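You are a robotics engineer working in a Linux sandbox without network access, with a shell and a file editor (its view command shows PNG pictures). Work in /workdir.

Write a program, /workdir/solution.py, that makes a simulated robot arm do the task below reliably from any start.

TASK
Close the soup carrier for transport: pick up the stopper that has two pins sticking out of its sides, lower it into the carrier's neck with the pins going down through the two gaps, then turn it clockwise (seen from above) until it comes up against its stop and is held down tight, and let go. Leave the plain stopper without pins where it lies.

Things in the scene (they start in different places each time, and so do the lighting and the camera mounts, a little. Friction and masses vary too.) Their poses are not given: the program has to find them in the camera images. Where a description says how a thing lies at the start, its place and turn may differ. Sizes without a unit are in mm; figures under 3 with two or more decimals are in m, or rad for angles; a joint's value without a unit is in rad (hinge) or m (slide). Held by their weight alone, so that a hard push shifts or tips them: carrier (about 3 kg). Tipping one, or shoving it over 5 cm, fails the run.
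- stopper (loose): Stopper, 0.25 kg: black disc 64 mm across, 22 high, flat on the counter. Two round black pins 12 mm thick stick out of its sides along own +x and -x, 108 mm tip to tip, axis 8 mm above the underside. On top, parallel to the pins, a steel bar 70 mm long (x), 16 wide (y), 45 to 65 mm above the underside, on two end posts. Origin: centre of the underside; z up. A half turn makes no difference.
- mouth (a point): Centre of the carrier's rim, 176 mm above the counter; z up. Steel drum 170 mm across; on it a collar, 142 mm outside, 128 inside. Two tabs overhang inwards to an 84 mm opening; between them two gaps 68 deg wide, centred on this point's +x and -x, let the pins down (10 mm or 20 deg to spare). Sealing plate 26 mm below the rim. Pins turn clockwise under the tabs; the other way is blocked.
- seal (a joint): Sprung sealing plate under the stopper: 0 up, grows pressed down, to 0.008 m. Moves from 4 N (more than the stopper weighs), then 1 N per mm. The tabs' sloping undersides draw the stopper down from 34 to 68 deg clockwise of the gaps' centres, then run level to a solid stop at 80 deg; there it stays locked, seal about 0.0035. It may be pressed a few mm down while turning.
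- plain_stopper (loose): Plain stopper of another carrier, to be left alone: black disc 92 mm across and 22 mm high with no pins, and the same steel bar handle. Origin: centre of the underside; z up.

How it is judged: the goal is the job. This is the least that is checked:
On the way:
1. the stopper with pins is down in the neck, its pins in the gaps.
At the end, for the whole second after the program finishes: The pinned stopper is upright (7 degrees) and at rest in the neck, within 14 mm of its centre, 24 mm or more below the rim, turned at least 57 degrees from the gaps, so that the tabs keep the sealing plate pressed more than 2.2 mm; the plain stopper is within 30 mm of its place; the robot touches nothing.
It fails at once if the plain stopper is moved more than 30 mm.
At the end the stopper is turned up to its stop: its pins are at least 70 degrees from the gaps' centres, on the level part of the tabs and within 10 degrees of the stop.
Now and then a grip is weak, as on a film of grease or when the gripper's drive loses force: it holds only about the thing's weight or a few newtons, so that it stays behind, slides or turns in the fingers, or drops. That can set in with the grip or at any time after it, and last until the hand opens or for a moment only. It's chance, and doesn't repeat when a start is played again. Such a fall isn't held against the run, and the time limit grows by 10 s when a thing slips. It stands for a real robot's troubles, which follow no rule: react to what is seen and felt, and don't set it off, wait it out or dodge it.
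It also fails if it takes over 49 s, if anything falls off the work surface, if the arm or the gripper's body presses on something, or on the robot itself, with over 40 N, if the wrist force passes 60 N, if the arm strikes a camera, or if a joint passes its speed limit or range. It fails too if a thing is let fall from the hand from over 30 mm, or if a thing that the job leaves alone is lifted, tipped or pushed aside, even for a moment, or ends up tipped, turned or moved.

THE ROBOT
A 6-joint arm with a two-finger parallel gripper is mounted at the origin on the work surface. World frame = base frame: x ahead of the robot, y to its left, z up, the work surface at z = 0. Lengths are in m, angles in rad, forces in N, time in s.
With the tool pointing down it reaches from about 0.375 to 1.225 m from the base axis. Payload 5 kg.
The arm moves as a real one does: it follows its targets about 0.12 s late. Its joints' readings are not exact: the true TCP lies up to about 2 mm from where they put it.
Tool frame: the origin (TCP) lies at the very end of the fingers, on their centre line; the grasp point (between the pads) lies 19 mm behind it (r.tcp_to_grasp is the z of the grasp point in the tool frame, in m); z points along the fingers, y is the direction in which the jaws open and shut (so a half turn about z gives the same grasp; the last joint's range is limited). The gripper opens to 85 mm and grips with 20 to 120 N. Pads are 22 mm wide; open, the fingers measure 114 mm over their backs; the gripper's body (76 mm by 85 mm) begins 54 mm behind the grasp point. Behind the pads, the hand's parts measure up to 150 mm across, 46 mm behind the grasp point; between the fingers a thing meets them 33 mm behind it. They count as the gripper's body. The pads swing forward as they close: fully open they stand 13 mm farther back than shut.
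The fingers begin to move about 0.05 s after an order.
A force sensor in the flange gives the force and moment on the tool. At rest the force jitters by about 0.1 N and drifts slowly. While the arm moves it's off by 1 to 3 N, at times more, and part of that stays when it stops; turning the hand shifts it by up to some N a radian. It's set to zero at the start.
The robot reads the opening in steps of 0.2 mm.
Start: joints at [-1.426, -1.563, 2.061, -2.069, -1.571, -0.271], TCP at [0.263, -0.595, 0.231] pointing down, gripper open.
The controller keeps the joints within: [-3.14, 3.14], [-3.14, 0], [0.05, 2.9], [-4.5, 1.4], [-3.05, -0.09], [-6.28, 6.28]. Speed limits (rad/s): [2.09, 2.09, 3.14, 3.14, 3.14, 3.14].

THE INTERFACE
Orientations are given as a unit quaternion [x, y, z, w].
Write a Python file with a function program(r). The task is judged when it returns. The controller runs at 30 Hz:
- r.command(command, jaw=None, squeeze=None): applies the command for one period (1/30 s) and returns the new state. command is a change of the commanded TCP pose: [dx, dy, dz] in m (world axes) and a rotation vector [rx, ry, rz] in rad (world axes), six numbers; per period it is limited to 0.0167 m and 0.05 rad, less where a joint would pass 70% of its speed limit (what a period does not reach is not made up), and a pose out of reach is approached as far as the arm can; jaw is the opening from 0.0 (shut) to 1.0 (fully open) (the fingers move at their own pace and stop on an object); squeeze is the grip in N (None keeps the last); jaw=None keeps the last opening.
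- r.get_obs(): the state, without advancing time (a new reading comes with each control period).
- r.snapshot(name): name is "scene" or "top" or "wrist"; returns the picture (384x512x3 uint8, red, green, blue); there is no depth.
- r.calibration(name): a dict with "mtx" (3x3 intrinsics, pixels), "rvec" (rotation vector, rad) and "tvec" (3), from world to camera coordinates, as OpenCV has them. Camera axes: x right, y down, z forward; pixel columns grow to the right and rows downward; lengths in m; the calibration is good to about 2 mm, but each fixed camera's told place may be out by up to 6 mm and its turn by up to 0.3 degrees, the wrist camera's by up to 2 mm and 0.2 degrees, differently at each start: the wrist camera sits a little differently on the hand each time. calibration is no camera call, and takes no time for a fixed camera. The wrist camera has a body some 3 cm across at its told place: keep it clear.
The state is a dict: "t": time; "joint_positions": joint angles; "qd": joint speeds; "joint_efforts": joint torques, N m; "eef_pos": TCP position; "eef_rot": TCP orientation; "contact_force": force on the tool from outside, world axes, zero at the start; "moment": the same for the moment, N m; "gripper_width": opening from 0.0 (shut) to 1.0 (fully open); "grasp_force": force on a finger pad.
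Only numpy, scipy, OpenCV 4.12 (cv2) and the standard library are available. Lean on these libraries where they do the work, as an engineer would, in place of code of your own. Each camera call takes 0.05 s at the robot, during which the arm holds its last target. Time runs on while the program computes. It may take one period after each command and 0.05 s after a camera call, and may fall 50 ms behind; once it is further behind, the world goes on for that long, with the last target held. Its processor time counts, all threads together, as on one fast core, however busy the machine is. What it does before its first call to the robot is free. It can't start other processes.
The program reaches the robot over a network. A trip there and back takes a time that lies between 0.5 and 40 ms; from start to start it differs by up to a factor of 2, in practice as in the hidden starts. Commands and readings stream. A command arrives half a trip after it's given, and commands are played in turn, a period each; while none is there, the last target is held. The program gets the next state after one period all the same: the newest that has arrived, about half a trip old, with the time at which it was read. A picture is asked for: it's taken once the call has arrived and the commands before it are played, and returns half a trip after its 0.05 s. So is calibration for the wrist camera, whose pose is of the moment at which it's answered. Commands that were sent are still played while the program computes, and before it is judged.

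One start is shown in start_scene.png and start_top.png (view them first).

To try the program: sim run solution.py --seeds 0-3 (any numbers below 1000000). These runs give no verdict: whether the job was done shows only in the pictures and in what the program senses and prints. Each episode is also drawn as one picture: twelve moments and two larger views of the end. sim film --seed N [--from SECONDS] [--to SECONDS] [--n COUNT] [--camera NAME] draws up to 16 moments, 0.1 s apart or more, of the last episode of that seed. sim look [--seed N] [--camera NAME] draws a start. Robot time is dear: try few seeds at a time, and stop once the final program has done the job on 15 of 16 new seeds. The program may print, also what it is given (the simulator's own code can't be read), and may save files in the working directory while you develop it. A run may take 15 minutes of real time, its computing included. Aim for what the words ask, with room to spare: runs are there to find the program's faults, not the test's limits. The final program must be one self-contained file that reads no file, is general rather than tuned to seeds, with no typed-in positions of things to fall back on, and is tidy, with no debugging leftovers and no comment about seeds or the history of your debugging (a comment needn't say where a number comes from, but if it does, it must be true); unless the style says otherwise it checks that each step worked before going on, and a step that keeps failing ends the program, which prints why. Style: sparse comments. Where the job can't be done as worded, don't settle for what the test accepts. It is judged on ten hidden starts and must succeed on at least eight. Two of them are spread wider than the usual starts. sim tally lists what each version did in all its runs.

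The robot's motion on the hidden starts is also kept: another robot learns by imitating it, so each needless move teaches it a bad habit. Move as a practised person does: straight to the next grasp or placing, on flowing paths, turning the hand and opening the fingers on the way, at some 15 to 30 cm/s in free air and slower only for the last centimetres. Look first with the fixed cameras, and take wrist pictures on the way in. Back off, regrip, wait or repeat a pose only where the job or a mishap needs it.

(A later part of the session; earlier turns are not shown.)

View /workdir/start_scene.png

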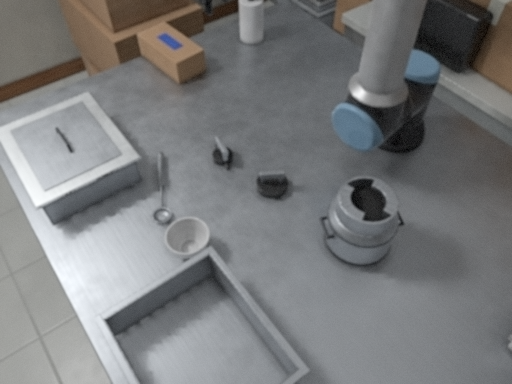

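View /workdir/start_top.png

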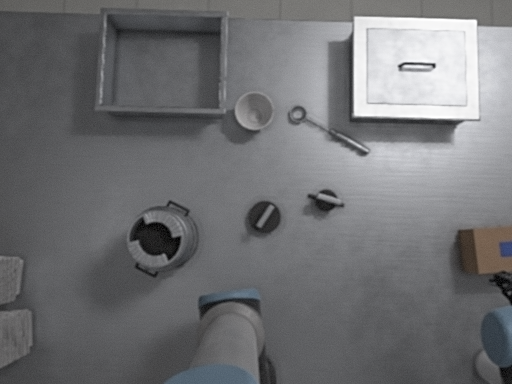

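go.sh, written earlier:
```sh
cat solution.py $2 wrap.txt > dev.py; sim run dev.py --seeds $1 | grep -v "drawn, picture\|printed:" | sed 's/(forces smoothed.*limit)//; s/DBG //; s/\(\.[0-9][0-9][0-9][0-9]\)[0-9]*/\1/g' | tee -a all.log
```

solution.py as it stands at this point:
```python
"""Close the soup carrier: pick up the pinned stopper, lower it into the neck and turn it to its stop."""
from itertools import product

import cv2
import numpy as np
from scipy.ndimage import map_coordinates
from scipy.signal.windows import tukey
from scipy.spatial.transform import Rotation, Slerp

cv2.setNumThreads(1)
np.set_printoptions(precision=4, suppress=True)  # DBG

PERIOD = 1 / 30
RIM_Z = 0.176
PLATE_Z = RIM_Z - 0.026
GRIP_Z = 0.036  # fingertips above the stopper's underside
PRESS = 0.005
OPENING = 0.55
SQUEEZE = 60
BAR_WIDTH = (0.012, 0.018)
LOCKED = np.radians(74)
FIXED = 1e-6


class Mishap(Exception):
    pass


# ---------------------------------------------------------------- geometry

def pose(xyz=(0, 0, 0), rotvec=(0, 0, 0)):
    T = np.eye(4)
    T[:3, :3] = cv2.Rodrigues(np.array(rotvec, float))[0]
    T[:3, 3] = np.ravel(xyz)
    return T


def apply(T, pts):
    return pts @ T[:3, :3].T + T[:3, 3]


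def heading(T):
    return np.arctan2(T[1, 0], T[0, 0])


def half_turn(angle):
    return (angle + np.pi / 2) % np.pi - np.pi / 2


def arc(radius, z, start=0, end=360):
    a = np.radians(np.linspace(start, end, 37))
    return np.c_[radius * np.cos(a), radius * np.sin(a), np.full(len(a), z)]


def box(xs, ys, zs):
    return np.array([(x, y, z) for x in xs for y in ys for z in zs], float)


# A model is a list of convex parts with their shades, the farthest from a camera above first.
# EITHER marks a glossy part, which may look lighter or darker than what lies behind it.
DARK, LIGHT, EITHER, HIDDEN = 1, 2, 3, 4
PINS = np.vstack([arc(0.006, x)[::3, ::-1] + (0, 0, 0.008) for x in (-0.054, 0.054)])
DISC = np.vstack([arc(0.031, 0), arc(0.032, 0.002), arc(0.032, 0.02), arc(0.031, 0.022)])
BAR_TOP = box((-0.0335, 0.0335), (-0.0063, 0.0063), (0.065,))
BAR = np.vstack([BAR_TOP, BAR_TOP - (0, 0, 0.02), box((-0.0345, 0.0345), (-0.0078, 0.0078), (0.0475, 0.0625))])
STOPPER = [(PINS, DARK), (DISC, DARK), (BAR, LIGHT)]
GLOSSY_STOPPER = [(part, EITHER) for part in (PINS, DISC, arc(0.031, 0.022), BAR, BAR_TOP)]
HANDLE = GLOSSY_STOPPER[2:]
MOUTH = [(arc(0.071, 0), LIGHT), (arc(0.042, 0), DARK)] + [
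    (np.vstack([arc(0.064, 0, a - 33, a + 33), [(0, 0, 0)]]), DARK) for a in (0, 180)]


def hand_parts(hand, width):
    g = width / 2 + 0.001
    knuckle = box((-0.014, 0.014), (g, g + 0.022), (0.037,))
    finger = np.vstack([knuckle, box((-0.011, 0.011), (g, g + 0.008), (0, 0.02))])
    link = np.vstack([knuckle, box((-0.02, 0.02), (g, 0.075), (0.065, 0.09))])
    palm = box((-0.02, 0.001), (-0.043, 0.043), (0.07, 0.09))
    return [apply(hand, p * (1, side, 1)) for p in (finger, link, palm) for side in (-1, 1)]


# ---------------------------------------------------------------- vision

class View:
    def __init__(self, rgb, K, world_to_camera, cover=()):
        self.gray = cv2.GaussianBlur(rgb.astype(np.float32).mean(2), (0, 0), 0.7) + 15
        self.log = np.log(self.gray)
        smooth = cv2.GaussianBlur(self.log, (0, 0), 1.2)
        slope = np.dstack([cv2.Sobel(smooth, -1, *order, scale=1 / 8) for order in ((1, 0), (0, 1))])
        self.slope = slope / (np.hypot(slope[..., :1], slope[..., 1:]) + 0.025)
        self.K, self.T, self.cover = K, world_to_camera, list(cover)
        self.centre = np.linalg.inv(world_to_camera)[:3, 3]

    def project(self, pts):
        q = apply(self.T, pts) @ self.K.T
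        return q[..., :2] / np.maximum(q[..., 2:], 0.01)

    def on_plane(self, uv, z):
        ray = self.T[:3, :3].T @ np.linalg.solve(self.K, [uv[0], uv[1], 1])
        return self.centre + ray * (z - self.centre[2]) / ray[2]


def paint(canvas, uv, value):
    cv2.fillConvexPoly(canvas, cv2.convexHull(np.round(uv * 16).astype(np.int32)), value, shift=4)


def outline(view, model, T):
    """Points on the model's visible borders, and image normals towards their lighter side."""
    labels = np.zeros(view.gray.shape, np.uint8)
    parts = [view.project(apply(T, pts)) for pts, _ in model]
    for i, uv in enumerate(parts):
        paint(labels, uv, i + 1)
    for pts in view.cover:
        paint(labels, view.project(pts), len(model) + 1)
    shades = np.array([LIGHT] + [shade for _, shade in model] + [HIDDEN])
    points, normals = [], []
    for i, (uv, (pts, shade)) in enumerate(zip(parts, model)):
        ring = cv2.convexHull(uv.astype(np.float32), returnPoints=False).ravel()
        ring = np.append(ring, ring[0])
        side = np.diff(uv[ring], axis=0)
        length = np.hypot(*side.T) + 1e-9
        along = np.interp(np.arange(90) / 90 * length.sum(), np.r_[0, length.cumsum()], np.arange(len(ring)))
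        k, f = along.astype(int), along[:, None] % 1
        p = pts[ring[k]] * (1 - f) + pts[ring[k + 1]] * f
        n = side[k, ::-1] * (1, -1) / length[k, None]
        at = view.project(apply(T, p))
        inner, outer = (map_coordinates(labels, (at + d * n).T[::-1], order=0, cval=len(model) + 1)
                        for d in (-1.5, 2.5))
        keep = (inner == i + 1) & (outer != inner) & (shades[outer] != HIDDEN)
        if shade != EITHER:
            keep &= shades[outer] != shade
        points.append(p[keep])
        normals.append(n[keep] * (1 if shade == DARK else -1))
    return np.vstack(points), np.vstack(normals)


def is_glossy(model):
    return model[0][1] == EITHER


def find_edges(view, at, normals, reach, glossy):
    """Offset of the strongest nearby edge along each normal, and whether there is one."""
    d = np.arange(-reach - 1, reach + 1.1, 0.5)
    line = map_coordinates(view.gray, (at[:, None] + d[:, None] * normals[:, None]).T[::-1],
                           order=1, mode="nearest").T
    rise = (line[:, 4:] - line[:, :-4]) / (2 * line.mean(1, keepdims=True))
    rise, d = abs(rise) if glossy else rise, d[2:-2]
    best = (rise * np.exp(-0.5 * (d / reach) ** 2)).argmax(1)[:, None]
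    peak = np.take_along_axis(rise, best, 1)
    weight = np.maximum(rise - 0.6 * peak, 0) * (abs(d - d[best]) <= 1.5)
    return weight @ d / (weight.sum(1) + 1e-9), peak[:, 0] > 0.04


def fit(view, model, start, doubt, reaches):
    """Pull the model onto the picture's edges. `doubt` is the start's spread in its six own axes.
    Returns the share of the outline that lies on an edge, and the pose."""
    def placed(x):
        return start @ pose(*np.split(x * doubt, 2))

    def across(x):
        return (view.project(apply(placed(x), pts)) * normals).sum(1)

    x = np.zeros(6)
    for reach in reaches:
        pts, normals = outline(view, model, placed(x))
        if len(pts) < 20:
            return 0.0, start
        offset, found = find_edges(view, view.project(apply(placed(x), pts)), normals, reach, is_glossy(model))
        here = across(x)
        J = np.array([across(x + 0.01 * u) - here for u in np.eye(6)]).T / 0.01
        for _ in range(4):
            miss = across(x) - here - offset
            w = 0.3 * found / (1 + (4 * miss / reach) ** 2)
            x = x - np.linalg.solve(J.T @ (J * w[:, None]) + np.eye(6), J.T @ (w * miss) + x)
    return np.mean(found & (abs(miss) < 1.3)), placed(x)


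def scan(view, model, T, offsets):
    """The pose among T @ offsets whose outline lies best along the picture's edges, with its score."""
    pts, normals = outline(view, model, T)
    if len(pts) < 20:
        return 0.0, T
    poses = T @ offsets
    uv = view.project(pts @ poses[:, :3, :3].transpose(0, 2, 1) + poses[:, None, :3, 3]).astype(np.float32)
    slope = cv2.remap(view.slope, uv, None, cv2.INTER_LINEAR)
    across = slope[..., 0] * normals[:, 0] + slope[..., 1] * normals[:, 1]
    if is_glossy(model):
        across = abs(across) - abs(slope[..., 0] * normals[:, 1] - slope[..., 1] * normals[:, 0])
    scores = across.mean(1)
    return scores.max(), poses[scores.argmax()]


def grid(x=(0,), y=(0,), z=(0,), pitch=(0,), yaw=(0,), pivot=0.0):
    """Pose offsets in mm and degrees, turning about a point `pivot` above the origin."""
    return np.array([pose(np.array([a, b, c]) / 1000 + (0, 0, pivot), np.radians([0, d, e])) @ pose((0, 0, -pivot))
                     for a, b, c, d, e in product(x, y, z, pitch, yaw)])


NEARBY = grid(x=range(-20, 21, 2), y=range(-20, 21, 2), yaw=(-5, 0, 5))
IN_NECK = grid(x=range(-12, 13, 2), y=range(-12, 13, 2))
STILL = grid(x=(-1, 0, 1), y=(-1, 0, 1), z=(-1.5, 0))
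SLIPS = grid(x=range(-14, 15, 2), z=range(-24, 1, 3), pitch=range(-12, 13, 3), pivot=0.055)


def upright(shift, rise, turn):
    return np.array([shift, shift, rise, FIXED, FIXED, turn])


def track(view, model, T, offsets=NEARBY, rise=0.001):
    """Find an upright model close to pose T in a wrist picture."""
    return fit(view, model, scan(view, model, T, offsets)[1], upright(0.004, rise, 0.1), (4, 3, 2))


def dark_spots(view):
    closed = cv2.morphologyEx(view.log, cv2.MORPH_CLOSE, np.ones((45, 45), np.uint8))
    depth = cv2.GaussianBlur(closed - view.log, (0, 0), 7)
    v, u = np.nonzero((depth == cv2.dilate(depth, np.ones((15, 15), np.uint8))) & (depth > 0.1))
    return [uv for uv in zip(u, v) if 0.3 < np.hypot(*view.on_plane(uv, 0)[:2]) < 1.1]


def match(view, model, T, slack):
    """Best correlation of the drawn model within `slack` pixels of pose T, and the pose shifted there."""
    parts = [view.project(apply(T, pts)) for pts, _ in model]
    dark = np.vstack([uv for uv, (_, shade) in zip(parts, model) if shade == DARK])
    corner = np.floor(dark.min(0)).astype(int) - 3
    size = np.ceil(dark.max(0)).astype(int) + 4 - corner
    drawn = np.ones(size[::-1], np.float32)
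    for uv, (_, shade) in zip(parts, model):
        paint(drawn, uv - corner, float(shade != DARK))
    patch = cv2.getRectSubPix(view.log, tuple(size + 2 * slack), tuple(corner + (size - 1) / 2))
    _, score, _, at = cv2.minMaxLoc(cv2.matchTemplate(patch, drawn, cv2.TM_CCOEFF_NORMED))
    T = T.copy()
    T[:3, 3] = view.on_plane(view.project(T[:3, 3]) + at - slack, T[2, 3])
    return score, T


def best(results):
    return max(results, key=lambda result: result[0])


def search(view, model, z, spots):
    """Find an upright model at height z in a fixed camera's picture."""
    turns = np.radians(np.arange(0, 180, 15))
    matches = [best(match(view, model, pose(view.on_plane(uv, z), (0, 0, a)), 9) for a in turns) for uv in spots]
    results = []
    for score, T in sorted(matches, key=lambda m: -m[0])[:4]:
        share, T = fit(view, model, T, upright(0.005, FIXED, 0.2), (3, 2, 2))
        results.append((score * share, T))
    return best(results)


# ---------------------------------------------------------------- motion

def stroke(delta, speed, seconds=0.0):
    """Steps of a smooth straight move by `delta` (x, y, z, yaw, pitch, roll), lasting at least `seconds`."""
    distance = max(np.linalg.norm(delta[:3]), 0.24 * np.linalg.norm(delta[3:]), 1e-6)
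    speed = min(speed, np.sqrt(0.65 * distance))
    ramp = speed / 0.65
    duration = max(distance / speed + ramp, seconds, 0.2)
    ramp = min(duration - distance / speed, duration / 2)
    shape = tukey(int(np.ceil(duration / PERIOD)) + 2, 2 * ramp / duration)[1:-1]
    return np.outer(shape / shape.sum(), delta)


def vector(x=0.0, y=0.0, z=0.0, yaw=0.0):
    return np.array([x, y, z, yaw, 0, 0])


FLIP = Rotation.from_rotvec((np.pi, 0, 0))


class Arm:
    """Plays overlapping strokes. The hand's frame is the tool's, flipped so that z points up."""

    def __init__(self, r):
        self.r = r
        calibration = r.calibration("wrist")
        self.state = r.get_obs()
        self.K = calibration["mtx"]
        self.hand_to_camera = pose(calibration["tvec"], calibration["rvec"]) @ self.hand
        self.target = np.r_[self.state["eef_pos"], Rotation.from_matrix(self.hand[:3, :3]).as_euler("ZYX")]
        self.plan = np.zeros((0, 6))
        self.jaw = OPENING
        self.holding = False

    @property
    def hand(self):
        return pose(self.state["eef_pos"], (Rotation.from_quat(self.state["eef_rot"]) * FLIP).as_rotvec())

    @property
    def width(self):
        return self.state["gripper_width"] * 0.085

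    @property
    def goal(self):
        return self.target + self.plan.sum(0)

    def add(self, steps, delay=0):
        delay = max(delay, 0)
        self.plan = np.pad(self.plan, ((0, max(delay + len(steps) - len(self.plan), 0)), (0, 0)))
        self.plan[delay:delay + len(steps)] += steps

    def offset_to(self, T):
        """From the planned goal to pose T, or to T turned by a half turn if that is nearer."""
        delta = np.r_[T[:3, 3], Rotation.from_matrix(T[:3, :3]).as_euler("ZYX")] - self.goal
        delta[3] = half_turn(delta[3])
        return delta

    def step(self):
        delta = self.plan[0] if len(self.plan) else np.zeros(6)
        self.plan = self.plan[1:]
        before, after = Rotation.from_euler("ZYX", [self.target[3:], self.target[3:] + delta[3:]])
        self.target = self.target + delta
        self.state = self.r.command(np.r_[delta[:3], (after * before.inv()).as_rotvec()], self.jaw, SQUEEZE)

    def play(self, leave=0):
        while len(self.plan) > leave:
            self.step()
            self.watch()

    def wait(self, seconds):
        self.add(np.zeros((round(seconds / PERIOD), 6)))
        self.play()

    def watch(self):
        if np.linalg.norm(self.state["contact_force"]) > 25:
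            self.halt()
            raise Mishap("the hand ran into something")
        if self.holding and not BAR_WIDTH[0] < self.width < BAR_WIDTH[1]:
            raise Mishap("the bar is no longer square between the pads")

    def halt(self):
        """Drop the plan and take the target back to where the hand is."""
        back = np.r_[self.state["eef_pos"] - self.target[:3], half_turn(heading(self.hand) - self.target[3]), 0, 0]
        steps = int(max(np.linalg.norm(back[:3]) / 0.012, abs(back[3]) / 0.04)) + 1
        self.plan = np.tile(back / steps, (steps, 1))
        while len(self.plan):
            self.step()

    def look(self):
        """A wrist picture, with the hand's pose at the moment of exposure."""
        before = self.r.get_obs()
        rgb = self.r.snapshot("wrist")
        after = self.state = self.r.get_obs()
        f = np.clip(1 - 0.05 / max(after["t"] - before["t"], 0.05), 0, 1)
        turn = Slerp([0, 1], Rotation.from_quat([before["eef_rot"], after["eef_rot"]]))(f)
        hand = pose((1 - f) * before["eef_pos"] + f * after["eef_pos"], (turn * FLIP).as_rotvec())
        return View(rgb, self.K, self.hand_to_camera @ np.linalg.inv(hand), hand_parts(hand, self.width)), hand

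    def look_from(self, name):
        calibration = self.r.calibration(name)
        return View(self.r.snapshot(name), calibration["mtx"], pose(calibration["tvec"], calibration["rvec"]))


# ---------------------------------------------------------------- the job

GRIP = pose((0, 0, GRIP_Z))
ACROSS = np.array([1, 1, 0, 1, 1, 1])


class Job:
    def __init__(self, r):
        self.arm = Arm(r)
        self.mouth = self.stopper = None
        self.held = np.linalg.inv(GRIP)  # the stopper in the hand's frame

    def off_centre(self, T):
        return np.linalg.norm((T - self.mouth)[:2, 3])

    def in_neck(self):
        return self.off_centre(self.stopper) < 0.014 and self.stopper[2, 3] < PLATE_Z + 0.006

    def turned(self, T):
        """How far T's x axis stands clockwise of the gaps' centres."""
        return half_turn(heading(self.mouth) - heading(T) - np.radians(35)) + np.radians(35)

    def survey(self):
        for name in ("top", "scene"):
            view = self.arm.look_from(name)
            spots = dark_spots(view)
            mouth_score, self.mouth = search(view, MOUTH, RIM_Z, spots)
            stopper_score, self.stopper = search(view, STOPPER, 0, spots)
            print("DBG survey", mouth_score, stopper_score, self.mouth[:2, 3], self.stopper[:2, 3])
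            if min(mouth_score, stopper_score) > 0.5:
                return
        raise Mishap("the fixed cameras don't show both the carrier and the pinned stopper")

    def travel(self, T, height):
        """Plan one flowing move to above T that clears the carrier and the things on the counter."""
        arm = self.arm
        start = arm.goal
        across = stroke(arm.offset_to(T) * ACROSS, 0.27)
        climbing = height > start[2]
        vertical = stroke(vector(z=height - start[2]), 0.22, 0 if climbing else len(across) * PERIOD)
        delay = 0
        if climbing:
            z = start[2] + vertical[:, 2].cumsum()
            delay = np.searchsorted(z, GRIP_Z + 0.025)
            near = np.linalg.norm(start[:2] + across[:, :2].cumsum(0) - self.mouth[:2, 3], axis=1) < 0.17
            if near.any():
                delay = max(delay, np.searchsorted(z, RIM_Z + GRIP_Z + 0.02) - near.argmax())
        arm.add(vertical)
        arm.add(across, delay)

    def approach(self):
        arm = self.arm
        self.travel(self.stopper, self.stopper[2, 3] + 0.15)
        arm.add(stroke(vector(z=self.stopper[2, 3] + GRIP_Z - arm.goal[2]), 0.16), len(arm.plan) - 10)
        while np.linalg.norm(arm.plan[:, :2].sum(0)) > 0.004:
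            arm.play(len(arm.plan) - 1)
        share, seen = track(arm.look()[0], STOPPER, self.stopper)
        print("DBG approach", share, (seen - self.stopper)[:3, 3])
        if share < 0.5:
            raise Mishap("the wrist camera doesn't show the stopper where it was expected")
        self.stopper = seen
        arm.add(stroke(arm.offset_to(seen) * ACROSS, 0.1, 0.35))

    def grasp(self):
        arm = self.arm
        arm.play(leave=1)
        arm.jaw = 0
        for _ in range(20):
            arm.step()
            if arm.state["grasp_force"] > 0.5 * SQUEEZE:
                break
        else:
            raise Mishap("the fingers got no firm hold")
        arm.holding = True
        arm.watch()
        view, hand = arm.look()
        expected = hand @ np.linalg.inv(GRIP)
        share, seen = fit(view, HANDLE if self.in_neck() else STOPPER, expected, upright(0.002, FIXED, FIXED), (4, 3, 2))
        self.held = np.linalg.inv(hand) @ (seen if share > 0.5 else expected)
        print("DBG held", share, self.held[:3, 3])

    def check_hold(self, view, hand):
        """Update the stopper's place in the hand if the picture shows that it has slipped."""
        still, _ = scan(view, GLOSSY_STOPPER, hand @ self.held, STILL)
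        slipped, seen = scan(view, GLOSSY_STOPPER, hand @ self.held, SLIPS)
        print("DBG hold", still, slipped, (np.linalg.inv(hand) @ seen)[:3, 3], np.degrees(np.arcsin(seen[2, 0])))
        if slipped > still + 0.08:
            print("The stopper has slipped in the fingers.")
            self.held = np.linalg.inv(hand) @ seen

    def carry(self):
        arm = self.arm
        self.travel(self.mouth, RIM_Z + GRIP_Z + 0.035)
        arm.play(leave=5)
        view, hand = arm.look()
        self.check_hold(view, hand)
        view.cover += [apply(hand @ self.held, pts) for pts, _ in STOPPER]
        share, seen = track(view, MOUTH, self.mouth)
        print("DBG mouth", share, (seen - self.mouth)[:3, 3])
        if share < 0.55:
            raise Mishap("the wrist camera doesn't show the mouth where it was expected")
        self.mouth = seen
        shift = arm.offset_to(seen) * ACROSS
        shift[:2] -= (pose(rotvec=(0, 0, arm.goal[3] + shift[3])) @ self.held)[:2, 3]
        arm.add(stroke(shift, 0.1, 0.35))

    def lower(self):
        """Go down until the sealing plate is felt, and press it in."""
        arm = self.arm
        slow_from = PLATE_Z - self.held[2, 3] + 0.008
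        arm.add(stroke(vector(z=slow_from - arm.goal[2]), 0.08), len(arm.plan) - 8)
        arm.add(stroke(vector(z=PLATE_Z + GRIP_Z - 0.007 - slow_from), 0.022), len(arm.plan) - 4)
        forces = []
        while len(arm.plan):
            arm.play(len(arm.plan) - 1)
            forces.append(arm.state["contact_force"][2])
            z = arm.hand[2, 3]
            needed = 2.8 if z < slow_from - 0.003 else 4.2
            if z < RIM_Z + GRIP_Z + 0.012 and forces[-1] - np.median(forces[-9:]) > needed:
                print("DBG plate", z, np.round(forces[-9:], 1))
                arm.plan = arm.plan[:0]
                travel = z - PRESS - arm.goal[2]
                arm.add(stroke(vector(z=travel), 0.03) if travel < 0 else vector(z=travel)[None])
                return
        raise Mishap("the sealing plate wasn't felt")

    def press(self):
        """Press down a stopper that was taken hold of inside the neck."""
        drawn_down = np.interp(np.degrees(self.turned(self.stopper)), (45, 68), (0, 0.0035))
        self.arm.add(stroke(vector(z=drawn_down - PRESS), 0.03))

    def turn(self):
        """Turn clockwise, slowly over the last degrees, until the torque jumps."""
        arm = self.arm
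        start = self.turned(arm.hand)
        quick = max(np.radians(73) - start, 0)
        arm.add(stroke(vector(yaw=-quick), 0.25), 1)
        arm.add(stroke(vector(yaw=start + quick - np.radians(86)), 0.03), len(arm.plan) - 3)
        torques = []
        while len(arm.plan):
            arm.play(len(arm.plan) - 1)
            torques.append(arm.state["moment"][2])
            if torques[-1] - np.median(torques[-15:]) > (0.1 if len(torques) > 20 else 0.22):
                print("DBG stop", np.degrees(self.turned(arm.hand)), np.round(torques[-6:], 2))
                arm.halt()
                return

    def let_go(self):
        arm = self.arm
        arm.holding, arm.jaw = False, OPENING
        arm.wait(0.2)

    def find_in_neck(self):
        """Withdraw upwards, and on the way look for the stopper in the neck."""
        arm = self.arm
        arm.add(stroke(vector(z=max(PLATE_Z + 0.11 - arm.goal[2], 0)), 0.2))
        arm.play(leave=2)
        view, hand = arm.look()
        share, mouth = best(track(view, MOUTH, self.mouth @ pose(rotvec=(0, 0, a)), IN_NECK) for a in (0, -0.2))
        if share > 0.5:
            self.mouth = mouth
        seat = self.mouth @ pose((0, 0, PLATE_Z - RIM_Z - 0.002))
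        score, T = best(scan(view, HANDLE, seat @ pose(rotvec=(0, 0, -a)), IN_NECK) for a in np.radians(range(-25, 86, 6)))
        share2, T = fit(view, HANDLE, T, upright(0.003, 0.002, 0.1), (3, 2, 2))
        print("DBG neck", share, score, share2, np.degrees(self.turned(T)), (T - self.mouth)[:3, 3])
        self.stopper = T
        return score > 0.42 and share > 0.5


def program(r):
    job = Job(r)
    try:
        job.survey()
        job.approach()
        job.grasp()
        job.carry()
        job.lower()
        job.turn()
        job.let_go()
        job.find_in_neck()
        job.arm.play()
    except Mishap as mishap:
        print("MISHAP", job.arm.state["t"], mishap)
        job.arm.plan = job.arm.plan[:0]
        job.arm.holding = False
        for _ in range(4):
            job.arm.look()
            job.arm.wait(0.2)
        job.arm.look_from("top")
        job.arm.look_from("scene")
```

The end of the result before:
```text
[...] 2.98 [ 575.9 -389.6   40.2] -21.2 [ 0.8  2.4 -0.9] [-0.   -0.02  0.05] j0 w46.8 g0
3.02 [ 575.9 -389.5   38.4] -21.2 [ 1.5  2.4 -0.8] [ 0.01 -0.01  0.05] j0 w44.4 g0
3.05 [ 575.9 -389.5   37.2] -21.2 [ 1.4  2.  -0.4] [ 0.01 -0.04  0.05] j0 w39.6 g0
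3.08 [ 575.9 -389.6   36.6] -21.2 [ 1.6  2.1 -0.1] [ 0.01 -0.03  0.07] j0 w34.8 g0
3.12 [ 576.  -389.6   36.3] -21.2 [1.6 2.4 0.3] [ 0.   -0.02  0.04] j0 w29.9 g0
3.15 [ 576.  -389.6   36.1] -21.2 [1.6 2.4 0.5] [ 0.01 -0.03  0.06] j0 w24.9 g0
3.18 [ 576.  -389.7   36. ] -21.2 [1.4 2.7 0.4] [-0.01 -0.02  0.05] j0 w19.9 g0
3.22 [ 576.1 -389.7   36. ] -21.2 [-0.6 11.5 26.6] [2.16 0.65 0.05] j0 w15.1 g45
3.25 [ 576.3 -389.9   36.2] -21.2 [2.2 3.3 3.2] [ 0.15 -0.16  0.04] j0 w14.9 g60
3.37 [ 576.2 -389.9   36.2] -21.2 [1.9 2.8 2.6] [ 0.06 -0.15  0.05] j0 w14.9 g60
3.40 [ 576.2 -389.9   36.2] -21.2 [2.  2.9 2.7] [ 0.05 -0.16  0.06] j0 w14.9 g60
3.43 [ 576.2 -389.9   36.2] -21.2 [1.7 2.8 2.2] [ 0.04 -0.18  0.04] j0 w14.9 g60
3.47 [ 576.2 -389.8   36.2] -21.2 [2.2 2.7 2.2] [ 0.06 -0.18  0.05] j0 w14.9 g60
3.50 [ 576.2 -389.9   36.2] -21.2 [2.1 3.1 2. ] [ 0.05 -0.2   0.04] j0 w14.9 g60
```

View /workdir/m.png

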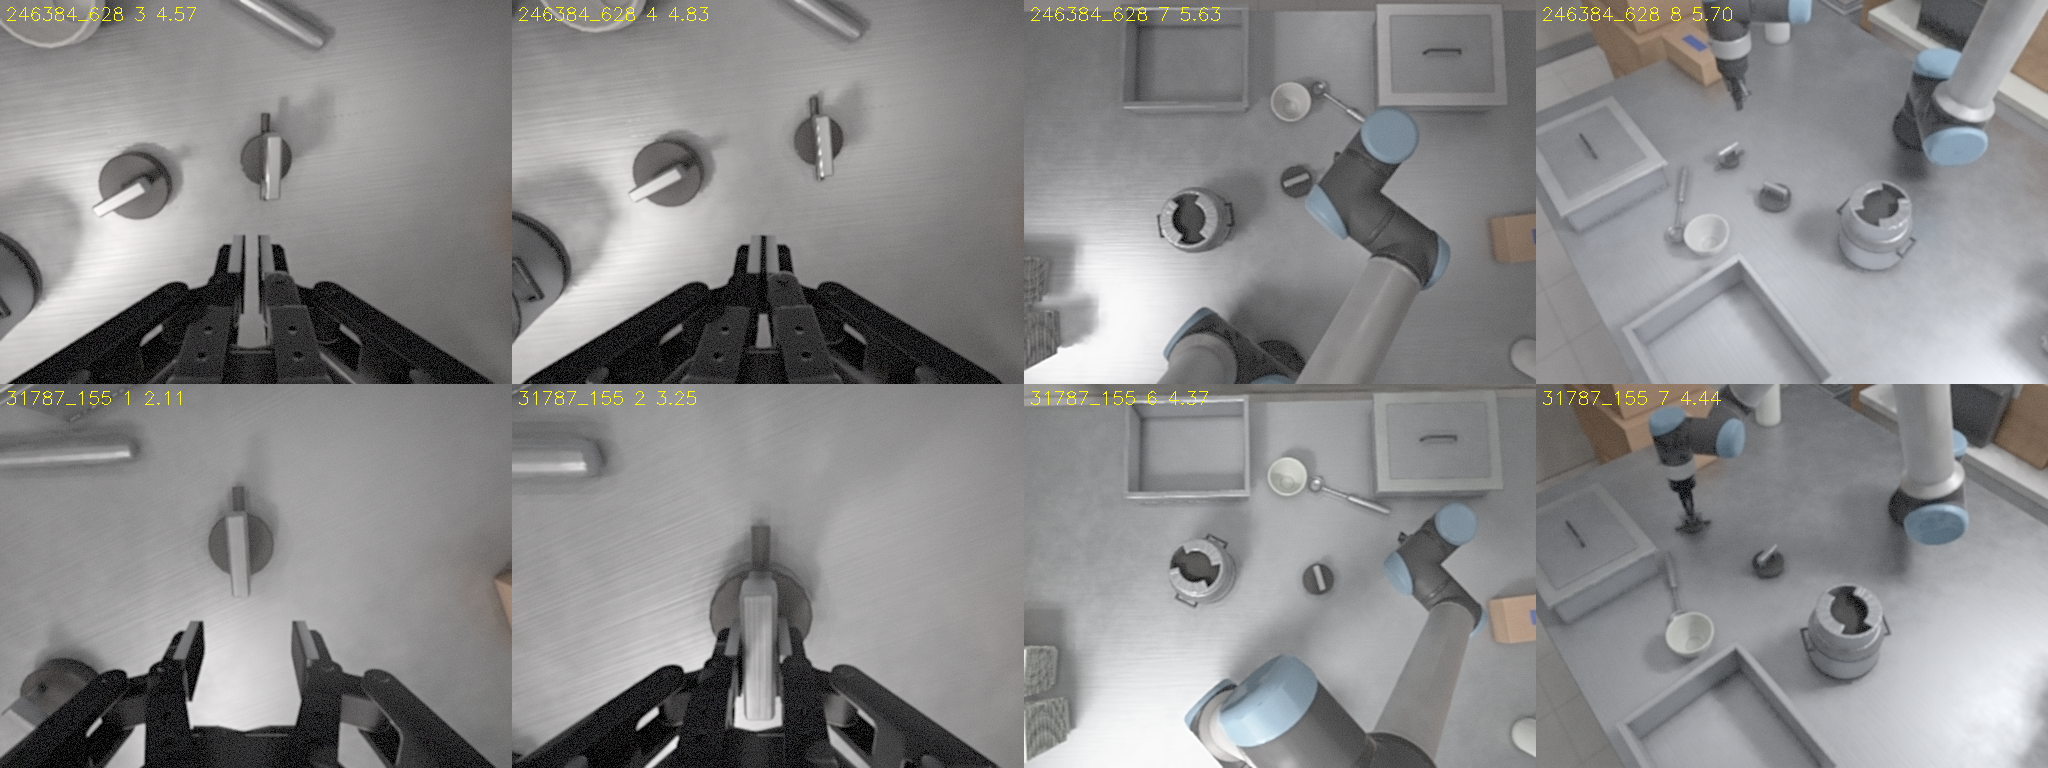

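```bash
cd /workdir; python3 - <<'E'
s=open('solution.py').read()
s=s[:s.index("GRIP = pose((0, 0, GRIP_Z))")]
def rep(a,b):
    global s
    assert a in s,a
    s=s.replace(a,b)
rep("STILL = grid(x=(-1, 0, 1), y=(-1, 0, 1), z=(-1.5, 0))","STILL = grid(x=np.arange(-2, 2.1, 0.5), y=np.arange(-2, 2.1, 0.5), z=(-1.5, 0))")
rep("BAR_WIDTH = (0.012, 0.018)\n","")
rep("LOCKED = np.radians(74)","LOCKED = np.radians(73.5)")
rep("        self.gray = cv2","        self.rgb = rgb\n        self.gray = cv2")
rep('''    def project(self, pts):''','''    def coarse(self):
        """The view scaled to about 3 mm a pixel on the counter."""
        f = min(self.centre[2] / self.K[0, 0] / 0.003, 1.0)
        K = np.array([[f, 0, (f - 1) / 2], [0, f, (f - 1) / 2], [0, 0, 1]]) @ self.K
        return View(cv2.resize(self.rgb, None, fx=f, fy=f, interpolation=cv2.INTER_AREA), K, self.T, self.cover)

    def project(self, pts):''')
rep("    return max(results, key=lambda result: result[0])","    return max(results, key=lambda result: result[0], default=(0.0, None))")
rep("at height z in a fixed camera's picture.","at height z anywhere in a coarse picture.")
rep("        self.holding = False\n","        self.holding = False\n        self.weak_for = 0  # periods for which the grip has been weak\n        self.faltered = False\n")
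rep('''        delta = np.r_[T[:3, 3], Rotation.from_matrix(T[:3, :3]).as_euler("ZYX")] - self.goal
        delta[3] = half_turn(delta[3])
        return delta
''','''        if np.cos(heading(T) - self.goal[3]) < 0:
            T = T @ pose(rotvec=(0, 0, np.pi))
        delta = np.r_[T[:3, 3], Rotation.from_matrix(T[:3, :3]).as_euler("ZYX")] - self.goal
        delta[3] = half_turn(delta[3])
        return delta
''')
a=s.index("    def play(");b=s.index("    def halt(")
s=s[:a]+'''    def advance(self):
        self.step()
        if self.holding:
            self.weak_for = self.weak_for + 1 if self.state["grasp_force"] < 0.75 * SQUEEZE else 0
            self.faltered |= self.weak_for > 0
            if self.width < 0.008:
                self.holding = False
                self.brake()
                raise Mishap("the stopper slipped out of the fingers")
        if np.linalg.norm(self.state["contact_force"]) > 24:
            self.halt()
            raise Mishap("the hand ran into something")

    def play(self, leave=0):
        while len(self.plan) > leave:
            self.advance()

    def brake(self):
        """Replace the plan with a gentle stop."""
        self.plan = np.outer(np.linspace(0.85, 0.15, 6), self.plan[:1].sum(0))

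'''+s[b:]
s+='''GRIP = pose((0, 0, GRIP_Z))
ACROSS = np.array([1, 1, 0, 1, 1, 1])
WEAK_PERIODS = 5


class Job:
    def __init__(self, r):
        self.arm = Arm(r)
        self.mouth = None
        self.stopper = None  # where it last lay
        self.held = None  # its pose in the hand's frame while it is off any support

    def off_centre(self, xy):
        return np.linalg.norm(xy - self.mouth[:2, 3], axis=-1)

    def in_neck(self):
        return self.off_centre(self.stopper[:2, 3]) < 0.014 and self.stopper[2, 3] < PLATE_Z + 0.006

    def turned(self, T):
        """How far T's x axis stands clockwise of the gaps' centres."""
        return half_turn(heading(self.mouth) - heading(T) - np.radians(35)) + np.radians(35)

    def locked(self):
        return self.in_neck() and self.turned(self.stopper) > LOCKED

    def survey(self):
        for name in ("top", "scene"):
            view = self.arm.look_from(name)
            spots = dark_spots(view)
            mouth_score, self.mouth = search(view, MOUTH, RIM_Z, spots)
            stopper_score, self.stopper = search(view, STOPPER, 0, spots)
            print("DBG survey", mouth_score, stopper_score, self.mouth[:2, 3], self.stopper[:2, 3])
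            if min(mouth_score, stopper_score) > 0.5:
                return
        raise Mishap("the fixed cameras don't show both the carrier and the pinned stopper")

    def travel(self, shift, height):
        """Plan one flowing move, sideways by `shift` and to `height`, that clears the carrier."""
        arm = self.arm
        start = arm.goal
        across = stroke(shift * ACROSS, 0.27)
        near = np.flatnonzero(self.off_centre(start[:2] + across[:, :2].cumsum(0)) < 0.17)
        if height > start[2]:
            up = stroke(vector(z=height - start[2]), 0.22)
            z = start[2] + up[:, 2].cumsum()
            delay = np.searchsorted(z, GRIP_Z + 0.025)
            if len(near):
                delay = max(delay, np.searchsorted(z, RIM_Z + GRIP_Z + 0.02) - near[0])
            arm.add(up)
            arm.add(across, delay)
        else:
            delay = max(near[-1] - 8, 0) if len(near) and height < RIM_Z + GRIP_Z + 0.02 else 0
            arm.add(across)
            arm.add(stroke(vector(z=height - start[2]), 0.22, (len(across) - delay) * PERIOD), delay)

    def approach(self):
        arm = self.arm
        shift = arm.offset_to(self.stopper @ GRIP)
        yaw = arm.goal[3] + shift[3]
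        if self.off_centre(self.stopper[:2, 3] + 0.08 * np.array([np.cos(yaw), np.sin(yaw)])) < 0.115:
            shift[3] -= np.copysign(np.pi, shift[3])  # keeps the wrist camera off the carrier
        self.travel(shift, self.stopper[2, 3] + 0.15)
        arm.add(stroke(vector(z=self.stopper[2, 3] + GRIP_Z - arm.goal[2]), 0.16), len(arm.plan) - 10)
        while np.linalg.norm(arm.plan[:, :2].sum(0)) > 0.004 or abs(arm.plan[:, 3].sum()) > 0.05:
            arm.advance()
        share, seen = track(arm.look()[0], STOPPER, self.stopper)
        print("DBG approach", share, (seen - self.stopper)[:3, 3])
        if share < 0.45:
            arm.brake()
            raise Mishap("the wrist camera doesn't show the stopper where it was expected")
        self.stopper = seen
        arm.add(stroke(arm.offset_to(seen) * ACROSS, 0.1, 0.35))

    def grasp(self):
        arm = self.arm
        arm.play(leave=1)
        arm.jaw = 0
        for _ in range(18):
            arm.step()
            if arm.state["grasp_force"] > 0.8 * SQUEEZE and 0.012 < arm.width < 0.018:
                arm.holding, arm.weak_for, arm.faltered = True, 0, False
                return
        raise Mishap("the fingers got no firm hold of the bar")

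    def check_hold(self, view, hand):
        """Measure where the stopper sits in the fingers."""
        still, seen = scan(view, GLOSSY_STOPPER, hand @ np.linalg.inv(GRIP), STILL)
        slipped, moved = scan(view, GLOSSY_STOPPER, seen, SLIPS)
        print("DBG hold", still, (np.linalg.inv(hand) @ seen)[:3, 3], slipped, (np.linalg.inv(hand) @ moved)[:3, 3], np.degrees(np.arcsin(moved[2, 0])))
        if slipped > still + 0.08:
            print("The stopper has shifted in the fingers.")
            self.arm.faltered, seen = True, moved
        self.held = np.linalg.inv(hand) @ seen

    def centring(self, held):
        """The sideways move that brings the held stopper onto the neck's axis."""
        goal = self.arm.goal
        return vector(*(self.mouth[:2, 3] - goal[:2] - (pose(rotvec=(0, 0, goal[3])) @ held)[:2, 3]))

    def find_mouth(self, view, stopper):
        view.cover += [apply(stopper, pts) for pts, _ in STOPPER]
        share, seen = track(view, MOUTH, self.mouth)
        print("DBG mouth", share, (seen - self.mouth)[:3, 3])
        if share > 0.55:
            self.mouth = seen
        return share > 0.55

    def carry(self):
        arm = self.arm
        self.held = np.linalg.inv(GRIP)
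        self.travel(arm.offset_to(self.mouth), RIM_Z + GRIP_Z + 0.035)
        while len(arm.plan) > 5:
            arm.advance()
            if arm.weak_for >= WEAK_PERIODS and np.linalg.norm(arm.target[:2] - self.stopper[:2, 3]) < 0.02:
                arm.brake()
                self.put_back()
                raise Mishap("the grip went weak on lifting")
        view, hand = arm.look()
        self.check_hold(view, hand)
        if not self.find_mouth(view, hand @ self.held):
            raise Mishap("the wrist camera doesn't show the mouth where it was expected")
        arm.add(stroke(vector(yaw=arm.offset_to(self.mouth)[3]), 0.1, 0.35))
        arm.add(stroke(self.centring(self.held), 0.1, 0.35))

    def touch_down(self, surface):
        """Lower the stopper until it is felt to land on a surface at about that height."""
        arm = self.arm
        slow_from = min(surface + GRIP_Z + (0.024 if arm.faltered else 0.008), arm.goal[2])
        arm.add(stroke(vector(z=slow_from - arm.goal[2]), 0.08), len(arm.plan) - 8)
        arm.add(stroke(vector(z=surface + GRIP_Z - 0.006 - slow_from), 0.022), len(arm.plan) - 4)
        forces = []
        while len(arm.plan):
            arm.advance()
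            forces.append(arm.state["contact_force"][2])
            z = arm.hand[2, 3]
            needed = 2.6 if z < slow_from - 0.002 else 4.2
            if z < surface + GRIP_Z + 0.038 and forces[-1] - np.median(forces[-9:]) > needed:
                print("DBG touch", z, np.round(forces[-9:], 1))
                return True
        return False

    def put_back(self):
        arm = self.arm
        shift = arm.offset_to(self.stopper @ GRIP)
        low = self.stopper[2, 3] + GRIP_Z + 0.04
        if arm.goal[2] > low:
            self.travel(shift, low)
        else:
            arm.add(stroke(shift * ACROSS, 0.1))
        self.touch_down(self.stopper[2, 3])
        arm.halt()
        self.held = None

    def insert(self):
        """Lower the stopper through the gaps and start pressing the sealing plate in."""
        arm = self.arm
        if not self.touch_down(PLATE_Z):
            self.held = None
            raise Mishap("the sealing plate wasn't felt")
        arm.plan = arm.plan[:0]
        rest = arm.hand[2, 3] - PRESS - arm.goal[2]
        arm.add(stroke(vector(z=rest), 0.03) if rest < 0 else vector(z=rest)[None])
        if arm.hand[2, 3] > PLATE_Z + GRIP_Z + 0.012:
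            # This high it may be the rim, which unlike the plate won't yield.
            arm.add(np.zeros((12, 6)))
            arm.play()

    def regrip(self):
        """Take hold of the stopper where it lies in the neck and start pressing it down."""
        arm = self.arm
        shift = arm.offset_to(self.stopper @ GRIP)
        arm.add(stroke(shift * ACROSS, 0.2))
        arm.add(stroke(shift * (1 - ACROSS), 0.12), len(arm.plan) - 10)
        self.grasp()
        drawn_down = np.interp(np.degrees(self.turned(self.stopper)), (50, 68), (0, 0.0035))
        arm.add(stroke(vector(z=drawn_down - PRESS), 0.03))

    def turn(self):
        """Turn clockwise, centring the stopper on the way and creeping the last degrees, until the torque jumps."""
        arm = self.arm
        held = np.linalg.inv(GRIP) if self.held is None else self.held
        self.held = None
        torques = []

        def turn_to(degrees, speed, delay):
            angle = self.turned(pose(rotvec=(0, 0, arm.goal[3]))) - np.radians(degrees)
            if angle < 0:
                arm.add(stroke(vector(yaw=angle), speed), delay)

        def stopped(leave):
            while len(arm.plan) > leave:
                if arm.weak_for >= WEAK_PERIODS:
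                    arm.halt()
                    raise Mishap("the grip is too weak to press and turn")
                arm.advance()
                torques.append(arm.state["moment"][2])
                if torques[-1] - np.median(torques[-15:]) > (0.1 if len(torques) > 20 else 0.2):
                    print("DBG stop", np.degrees(self.turned(arm.hand)), np.round(torques[-6:], 2))
                    arm.halt()
                    return True
            return False

        turn_to(65, 0.25, 1)
        if stopped(leave=4):
            return
        view, hand = arm.look()
        if self.find_mouth(view, hand @ held):
            print("DBG centring", self.centring(held)[:2])
            arm.add(stroke(self.centring(held), 0.05, 0.3))
        turn_to(73, 0.1, 0)
        turn_to(86, 0.03, len(arm.plan) - 4)
        stopped(leave=0)

    def let_go(self):
        """Open the fingers and start to withdraw upwards, far enough for a look."""
        arm = self.arm
        arm.holding, arm.jaw, self.held = False, OPENING, None
        over_carrier = self.off_centre(arm.goal[:2]) < 0.1
        rise = (PLATE_Z + 0.11 if over_carrier else 0.15) - arm.goal[2]
        arm.add(stroke(vector(z=max(rise, 0)), 0.2), 5)
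        arm.play(leave=2)

    def find_in_neck(self, view):
        share, mouth = best(track(view, MOUTH, self.mouth @ pose(rotvec=(0, 0, a)), IN_NECK) for a in (0, -0.2))
        if share < 0.5:
            return None
        self.mouth = mouth
        seat = mouth @ pose((0, 0, PLATE_Z - RIM_Z - 0.002))
        score, T = best(scan(view, HANDLE, seat @ pose(rotvec=(0, 0, -a)), IN_NECK)
                        for a in np.radians(range(-25, 86, 6)))
        share2, T = fit(view, HANDLE, T, upright(0.003, 0.001, 0.1), (3, 2, 2))
        print("DBG neck", share, score, share2, np.degrees(self.turned(T)), (T - self.mouth)[:3, 3])
        return T if score > 0.45 else None

    def find_on_counter(self, view):
        view = view.coarse()
        score, T = search(view, STOPPER, 0, dark_spots(view))
        print("DBG counter", score, T if T is None else T[:3, 3])
        return T if score > 0.5 else None

    def locate(self):
        """Find the stopper after it has left the fingers."""
        arm = self.arm
        for _ in range(2):
            view, hand = arm.look()
            seen = self.find_in_neck(view) if self.off_centre(hand[:2, 3]) < 0.1 else None
            if seen is None:
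                seen = self.find_on_counter(view)
            for name in ("scene", "top"):
                if seen is None:
                    seen = self.find_on_counter(arm.look_from(name))
            if seen is not None:
                self.stopper = seen
                return
            arm.add(np.zeros((12, 6)))
            arm.play()
        raise Mishap("no camera shows the stopper standing where it can be taken hold of")

    def attempt(self):
        if self.in_neck():
            self.regrip()
        else:
            if not self.arm.holding:
                self.approach()
                self.grasp()
            self.carry()
            self.insert()
        self.turn()

    def run(self):
        self.survey()
        for _ in range(6):
            try:
                self.attempt()
            except Mishap as mishap:
                print(f"{self.arm.state['t']:.1f} s: {mishap}.")
                if self.arm.holding and self.held is not None:
                    continue
            self.let_go()
            self.locate()
            if self.locked():
                self.arm.play()
                print(f"Closed: the stopper stands {np.degrees(self.turned(self.stopper)):.0f} degrees from the gaps.")
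                return
        if self.arm.holding:
            self.put_back()
            self.let_go()
        raise Mishap("the stopper is still not locked after six attempts")


def program(r):
    try:
        Job(r).run()
    except Mishap as mishap:
        print(f"Giving up: {mishap}.")
'''
open('solution.py','w').write(s)
E
cat > drop.txt <<'E'

_orig=program
def program(r):
    k=int(abs(r.calibration('top')['tvec'][0])*1e7)
    when=[1.2,1.5,1.8,2.1,2.4][k%5]
    class P:
        t0=None
        def __getattr__(s,n): return getattr(r,n)
        def command(s,c,jaw=None,squeeze=None):
            o=r.get_obs()
            if s.t0 is None and o['grasp_force']>30: s.t0=o['t'];print('drop at',when)
            if s.t0 and when<o['t']-s.t0<when+.15: jaw=.2
            return r.command(c,jaw=jaw,squeeze=squeeze)
    _orig(P())
E
mv runs/* old; sh go.sh 5,10,13 ; sh go.sh 0-7 drop.txt
```

```text
seed 5: ran (12.34 s, 0.52 s of it while the program computed)
  peaks : {'wrist_N': 6.88, 'joint_speed': 0.45}
    survey 0.8047 0.7590 [0.4768 0.1191] [ 0.5177 -0.0948]
    approach 0.5163 [ 0.0028 -0.0028 -0.0005]
    hold 0.4598 [-0.001  -0.0005 -0.0375] 0.4544 [-0.001  -0.0005 -0.0375] 0.0190
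    mouth 1.0 [ 0.0006 -0.0012  0.    ]
    touch 0.1863 [-2.5 -2.  -2.3 -2.3 -2.  -1.7 -2.  -2.6  1.3]
    mouth 0.8811 [-0.0001  0.002  -0.0001]
    centring [-0.0005  0.0031]
    stop 77.1925 [0.23 0.23 0.25 0.26 0.31 0.34]
    neck 0.8911 0.6608 0.7511 76.8020 [-0.0016  0.0014 -0.0273]
    Closed: the stopper stands 77 degrees from the gaps.
    KEY 183607_826
seed 10: ran (11.58 s, 0.37 s of it while the program computed)
  peaks : {'wrist_N': 7.14, 'joint_speed': 0.35}
    survey 0.8529 0.8276 [0.5555 0.1562] [ 0.502  -0.2732]
    approach 0.8366 [ 0.0034 -0.0012 -0.0003]
    hold 0.4795 [-0.002   0.001  -0.0375] 0.4593 [-0.002   0.001  -0.0375] 0.0162
    mouth 0.9841 [ 0.0035 -0.0005 -0.0001]
    touch 0.1857 [-1.5 -2.  -1.6 -1.4 -1.6 -1.6 -2.1 -1.1  2.5]
    mouth 0.9108 [-0.0029  0.0002  0.0002]
    centring [-0.0013  0.002 ]
    stop 76.4918 [0.09 0.1  0.12 0.14 0.19 0.23]
    neck 0.8972 0.6946 0.84 77.1301 [-0.0006  0.0015 -0.028 ]
    Closed: the stopper stands 77 degrees from the gaps.
    KEY 438370_87
seed 13: ran (12.49 s, 0.39 s of it while the program computed)
  peaks : {'wrist_N': 7.11, 'joint_speed': 0.32}
    survey 0.7906 0.8237 [0.6078 0.3636] [ 0.6228 -0.154 ]
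    approach 0.8961 [-0.0052 -0.0027 -0.0006]
    hold 0.4410 [-0.001  -0.0005 -0.036 ] 0.4347 [-0.001  -0.0005 -0.036 ] -0.0246
    mouth 0.9647 [-0.0028 -0.0032  0.0003]
    touch 0.1856 [-1.8 -1.6 -1.6 -2.2 -2.  -2.  -1.9 -0.6  2.6]
    mouth 0.9072 [-0.001   0.0003  0.0009]
    centring [-0.0006 -0.0008]
    stop 75.7875 [0.07 0.07 0.09 0.11 0.17 0.2 ]
    neck 0.9379 0.6108 0.5674 77.1650 [ 0.0002  0.0005 -0.029 ]
    Closed: the stopper stands 77 degrees from the gaps.
    KEY 95239_835
3 run
seed 0: ran (14.1 s, 0.83 s of it while the program computed)
  peaks : {'wrist_N': 23.94, 'joint_speed': 0.3}
    survey 0.7892 0.8357 [0.4277 0.204 ] [ 0.5971 -0.392 ]
    approach 0.9090 [-0.0032 -0.0006 -0.0005]
    drop at 2.4
    6.0 s: the stopper slipped out of the fingers.
    neck 0.9685 0.1640 0.3823 36.1476 [ 0.007  -0.008  -0.0278]
    counter 0.6247 [ 0.4359 -0.1701 -0.    ]
    approach 0.0921 [-0.0159  0.0031  0.    ]
    8.3 s: the wrist camera doesn't show the stopper where it was expected.
    counter 0.2985 [ 0.5468 -0.0667  0.    ]
    counter 0.5584 [ 0.384  -0.2148  0.    ]
    approach 0.3269 [0.0139 0.0181 0.0001]
    9.7 s: the wrist camera doesn't show the stopper where it was expected.
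    counter 0.1908 [ 0.5491 -0.0574 -0.    ]
    counter 0.5474 [ 0.3829 -0.2159 -0.    ]
    approach 0.4394 [ 0.0028 -0.0046 -0.    ]
    10.6 s: the wrist camera doesn't show the stopper where it was expected.
    counter 0.2096 [ 0.5507 -0.066   0.    ]
    counter 0.5607 [ 0.3828 -0.216  -0.    ]
    approach 0.4522 [ 0.0033 -0.0048 -0.0001]
    12.7 s: the fingers got no firm hold of the bar.
    Giving up: the hand ran into something.
    KEY 246384_301
seed 1: ran (8.97 s, 1.07 s of it while the program computed)
  peaks : {'wrist_N': 6.37, 'joint_speed': 0.23}
    survey 0.8357 0.7817 [0.5163 0.2084] [ 0.5701 -0.3801]
    approach 0.875 [ 0.0061 -0.0096 -0.0006]
    drop at 1.8
    5.3 s: the stopper slipped out of the fingers.
    counter 0.2058 [0.4266 0.3021 0.    ]
    counter 0.3904 [ 0.0874 -0.4396 -0.    ]
    counter 0.3764 [ 0.9124 -0.4867 -0.    ]
    counter 0.2478 [0.4653 0.3278 0.    ]
    counter 0.4493 [ 0.0872 -0.438  -0.    ]
    counter 0.3780 [ 0.9125 -0.4868 -0.    ]
    Giving up: no camera shows the stopper standing where it can be taken hold of.
    KEY 31787_896
seed 2: ran (16.27 s, 0.97 s of it while the program computed)
  peaks : {'wrist_N': 6.29, 'joint_speed': 0.32}
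    survey 0.8332 0.8061 [0.5803 0.1561] [ 0.4721 -0.2902]
    approach 0.8051 [-0.0064  0.0002 -0.0004]
    drop at 1.2
    4.8 s: the stopper slipped out of the fingers.
    counter 0.3007 [ 0.4105  0.0231 -0.    ]
    counter 0.3758 [ 0.3817 -0.5734 -0.    ]
    counter 0.4055 [ 0.9257 -0.502  -0.    ]
    counter 0.7148 [ 0.3797  0.0303 -0.    ]
    approach 0.7973 [-0.0017  0.002  -0.0005]
    hold 0.4403 [-0.001   0.0005 -0.0375] 0.4363 [-0.001   0.0005 -0.0375] -0.0306
    mouth 0.9255 [-0.0069 -0.0013 -0.0002]
    touch 0.1856 [-2.6 -2.6 -2.3 -2.5 -2.4 -2.1 -2.4 -2.7  1.7]
    mouth 0.9052 [0.0004 0.0016 0.0007]
    centring [-0.0004  0.0008]
    stop 76.4945 [0.1  0.1  0.12 0.13 0.18 0.24]
    neck 0.9166 0.6296 0.7644 77.1827 [ 0.0004 -0.0012 -0.0284]
    Closed: the stopper stands 77 degrees from the gaps.
    KEY 366905_93
seed 3: ran (12.98 s, 1.68 s of it while the program computed)
  peaks : {'wrist_N': 5.1, 'joint_speed': 0.31}
    survey 0.7931 0.8118 [0.4791 0.2241] [ 0.5336 -0.4279]
    approach 0.8961 [ 0.0001  0.0053 -0.0004]
    drop at 1.8
    5.1 s: the stopper slipped out of the fingers.
    counter 0.3410 [ 0.7981 -0.1358  0.    ]
    counter 0.3945 [ 0.5377 -0.1759 -0.    ]
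    counter 0.4201 [ 0.9185 -0.5045 -0.    ]
    counter 0.3400 [ 0.7985 -0.1361  0.    ]
    counter 0.5736 [ 0.5283 -0.1816 -0.    ]
    approach 0.3571 [-0.0072 -0.0165  0.    ]
    8.2 s: the wrist camera doesn't show the stopper where it was expected.
    counter 0.3014 [ 0.5205 -0.1964  0.    ]
    counter 0.5857 [ 0.5284 -0.1822 -0.    ]
    approach 0.4038 [-0.0065 -0.0171  0.0001]
    9.1 s: the wrist camera doesn't show the stopper where it was expected.
    counter 0.3282 [ 0.5195 -0.1965  0.    ]
    counter 0.5828 [ 0.5284 -0.1818 -0.    ]
    approach 0.3846 [-0.0067 -0.0166  0.0001]
    9.7 s: the wrist camera doesn't show the stopper where it was expected.
    counter 0.2854 [ 0.5198 -0.1962  0.    ]
    counter 0.5851 [ 0.5282 -0.182  -0.    ]
    approach 0.4220 [ 0.0091 -0.0133  0.0001]
    10.4 s: the wrist camera doesn't show the stopper where it was expected.
    counter 0.3081 [ 0.5196 -0.1962  0.    ]
    counter 0.5729 [ 0.5284 -0.1817 -0.    ]
    approach 0.2922 [-0.0071 -0.0188  0.    ]
    11.1 s: the wrist camera doesn't show the stopper where it was expected.
    counter 0.3050 [ 0.5201 -0.1963  0.    ]
    counter 0.5965 [ 0.5282 -0.1819 -0.    ]
    Giving up: the stopper is still not locked after six attempts.
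    KEY 126032_699
seed 4: ran (8.27 s, 1.01 s of it while the program computed)
  peaks : {'wrist_N': 6.11, 'joint_speed': 0.25}
    survey 0.8179 0.8095 [0.4506 0.2642] [ 0.525  -0.3021]
    approach 0.8039 [ 0.0067 -0.0008 -0.0006]
    drop at 1.2
    4.8 s: the stopper slipped out of the fingers.
    counter 0.2701 [0.5571 0.0933 0.    ]
    counter 0.3022 [ 0.2013 -0.3389 -0.    ]
    counter 0.3005 [ 0.9111 -0.4981 -0.    ]
    counter 0.3963 [ 0.5326  0.1037 -0.    ]
    counter 0.3064 [ 0.2014 -0.339  -0.    ]
    counter 0.3138 [1.0102 0.119  0.    ]
    Giving up: no camera shows the stopper standing where it can be taken hold of.
    KEY 131785_319
seed 5: ran (9.97 s, 1.32 s of it while the program computed)
  peaks : {'wrist_N': 6.82, 'joint_speed': 0.45}
    survey 0.8047 0.7590 [0.4768 0.1191] [ 0.5177 -0.0948]
    approach 0.5359 [ 0.0028 -0.0026 -0.0005]
    drop at 1.8
    hold 0.0390 [ 0.     -0.002  -0.0375] 0.1453 [ 0.0174 -0.002  -0.0453] 11.9982
    The stopper has shifted in the fingers.
    mouth 0.5507 [ 0.0004 -0.0011  0.    ]
    6.1 s: the stopper slipped out of the fingers.
    neck 0.7839 0.2216 0.5728 21.5184 [ 0.0008 -0.0117 -0.028 ]
    counter 0.3508 [ 0.487  -0.2355 -0.    ]
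    counter 0.4128 [ 0.4873 -0.2745  0.    ]
    counter 0.3804 [ 0.9138 -0.5015 -0.    ]
    neck 0.7716 0.1883 0.4093 33.7654 [ 0.0037 -0.0125 -0.028 ]
    counter 0.3869 [0.614  0.1811 0.    ]
    counter 0.4229 [ 0.4873 -0.2745  0.    ]
    counter 0.3761 [ 0.9136 -0.5016 -0.    ]
    Giving up: no camera shows the stopper standing where it can be taken hold of.
    KEY 183607_712
seed 6: ran (13.22 s, 0.47 s of it while the program computed)
  peaks : {'wrist_N': 7.53, 'joint_speed': 0.34}
    survey 0.8518 0.7806 [0.5891 0.2673] [ 0.6496 -0.1883]
    approach 0.8831 [ 0.0019  0.0026 -0.0005]
    drop at 2.4
    hold 0.4969 [-0.0015 -0.001  -0.036 ] 0.4989 [-0.0015 -0.001  -0.036 ] 0.0178
    mouth 0.9672 [0.0051 0.0051 0.0001]
    6.5 s: the stopper slipped out of the fingers.
    neck 0.9130 0.6611 0.75 -1.4311 [-0.0042 -0.0013 -0.027 ]
    mouth 0.8333 [-0.0008 -0.0006  0.0012]
    centring [0.0033 0.0007]
    stop 76.0283 [-0.09 -0.08 -0.09 -0.06 -0.04  0.01]
    neck 0.8972 0.6284 0.7064 76.4186 [-0.0011  0.0018 -0.0276]
    Closed: the stopper stands 76 degrees from the gaps.
    KEY 371269_6
seed 7: ran (8.98 s, 1.03 s of it while the program computed)
  peaks : {'wrist_N': 4.56, 'joint_speed': 0.26}
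    survey 0.7947 0.7637 [0.4836 0.2658] [ 0.5209 -0.3039]
    approach 0.76 [ 0.0014  0.0016 -0.0004]
    drop at 1.8
    5.3 s: the stopper slipped out of the fingers.
    neck 0.9254 0.1695 0.2252 -24.8337 [ 0.0067 -0.0069 -0.028 ]
    counter 0.4471 [0.3409 0.1252 0.    ]
    counter 0.3581 [ 0.4196 -0.0529  0.    ]
    counter 0.4394 [ 0.9195 -0.5017 -0.    ]
    counter 0.4865 [ 0.3367  0.1183 -0.    ]
    counter 0.3345 [ 0.4195 -0.0526  0.    ]
    counter 0.4200 [ 0.9193 -0.5004 -0.    ]
    Giving up: no camera shows the stopper standing where it can be taken hold of.
    KEY 175932_937
8 run
```

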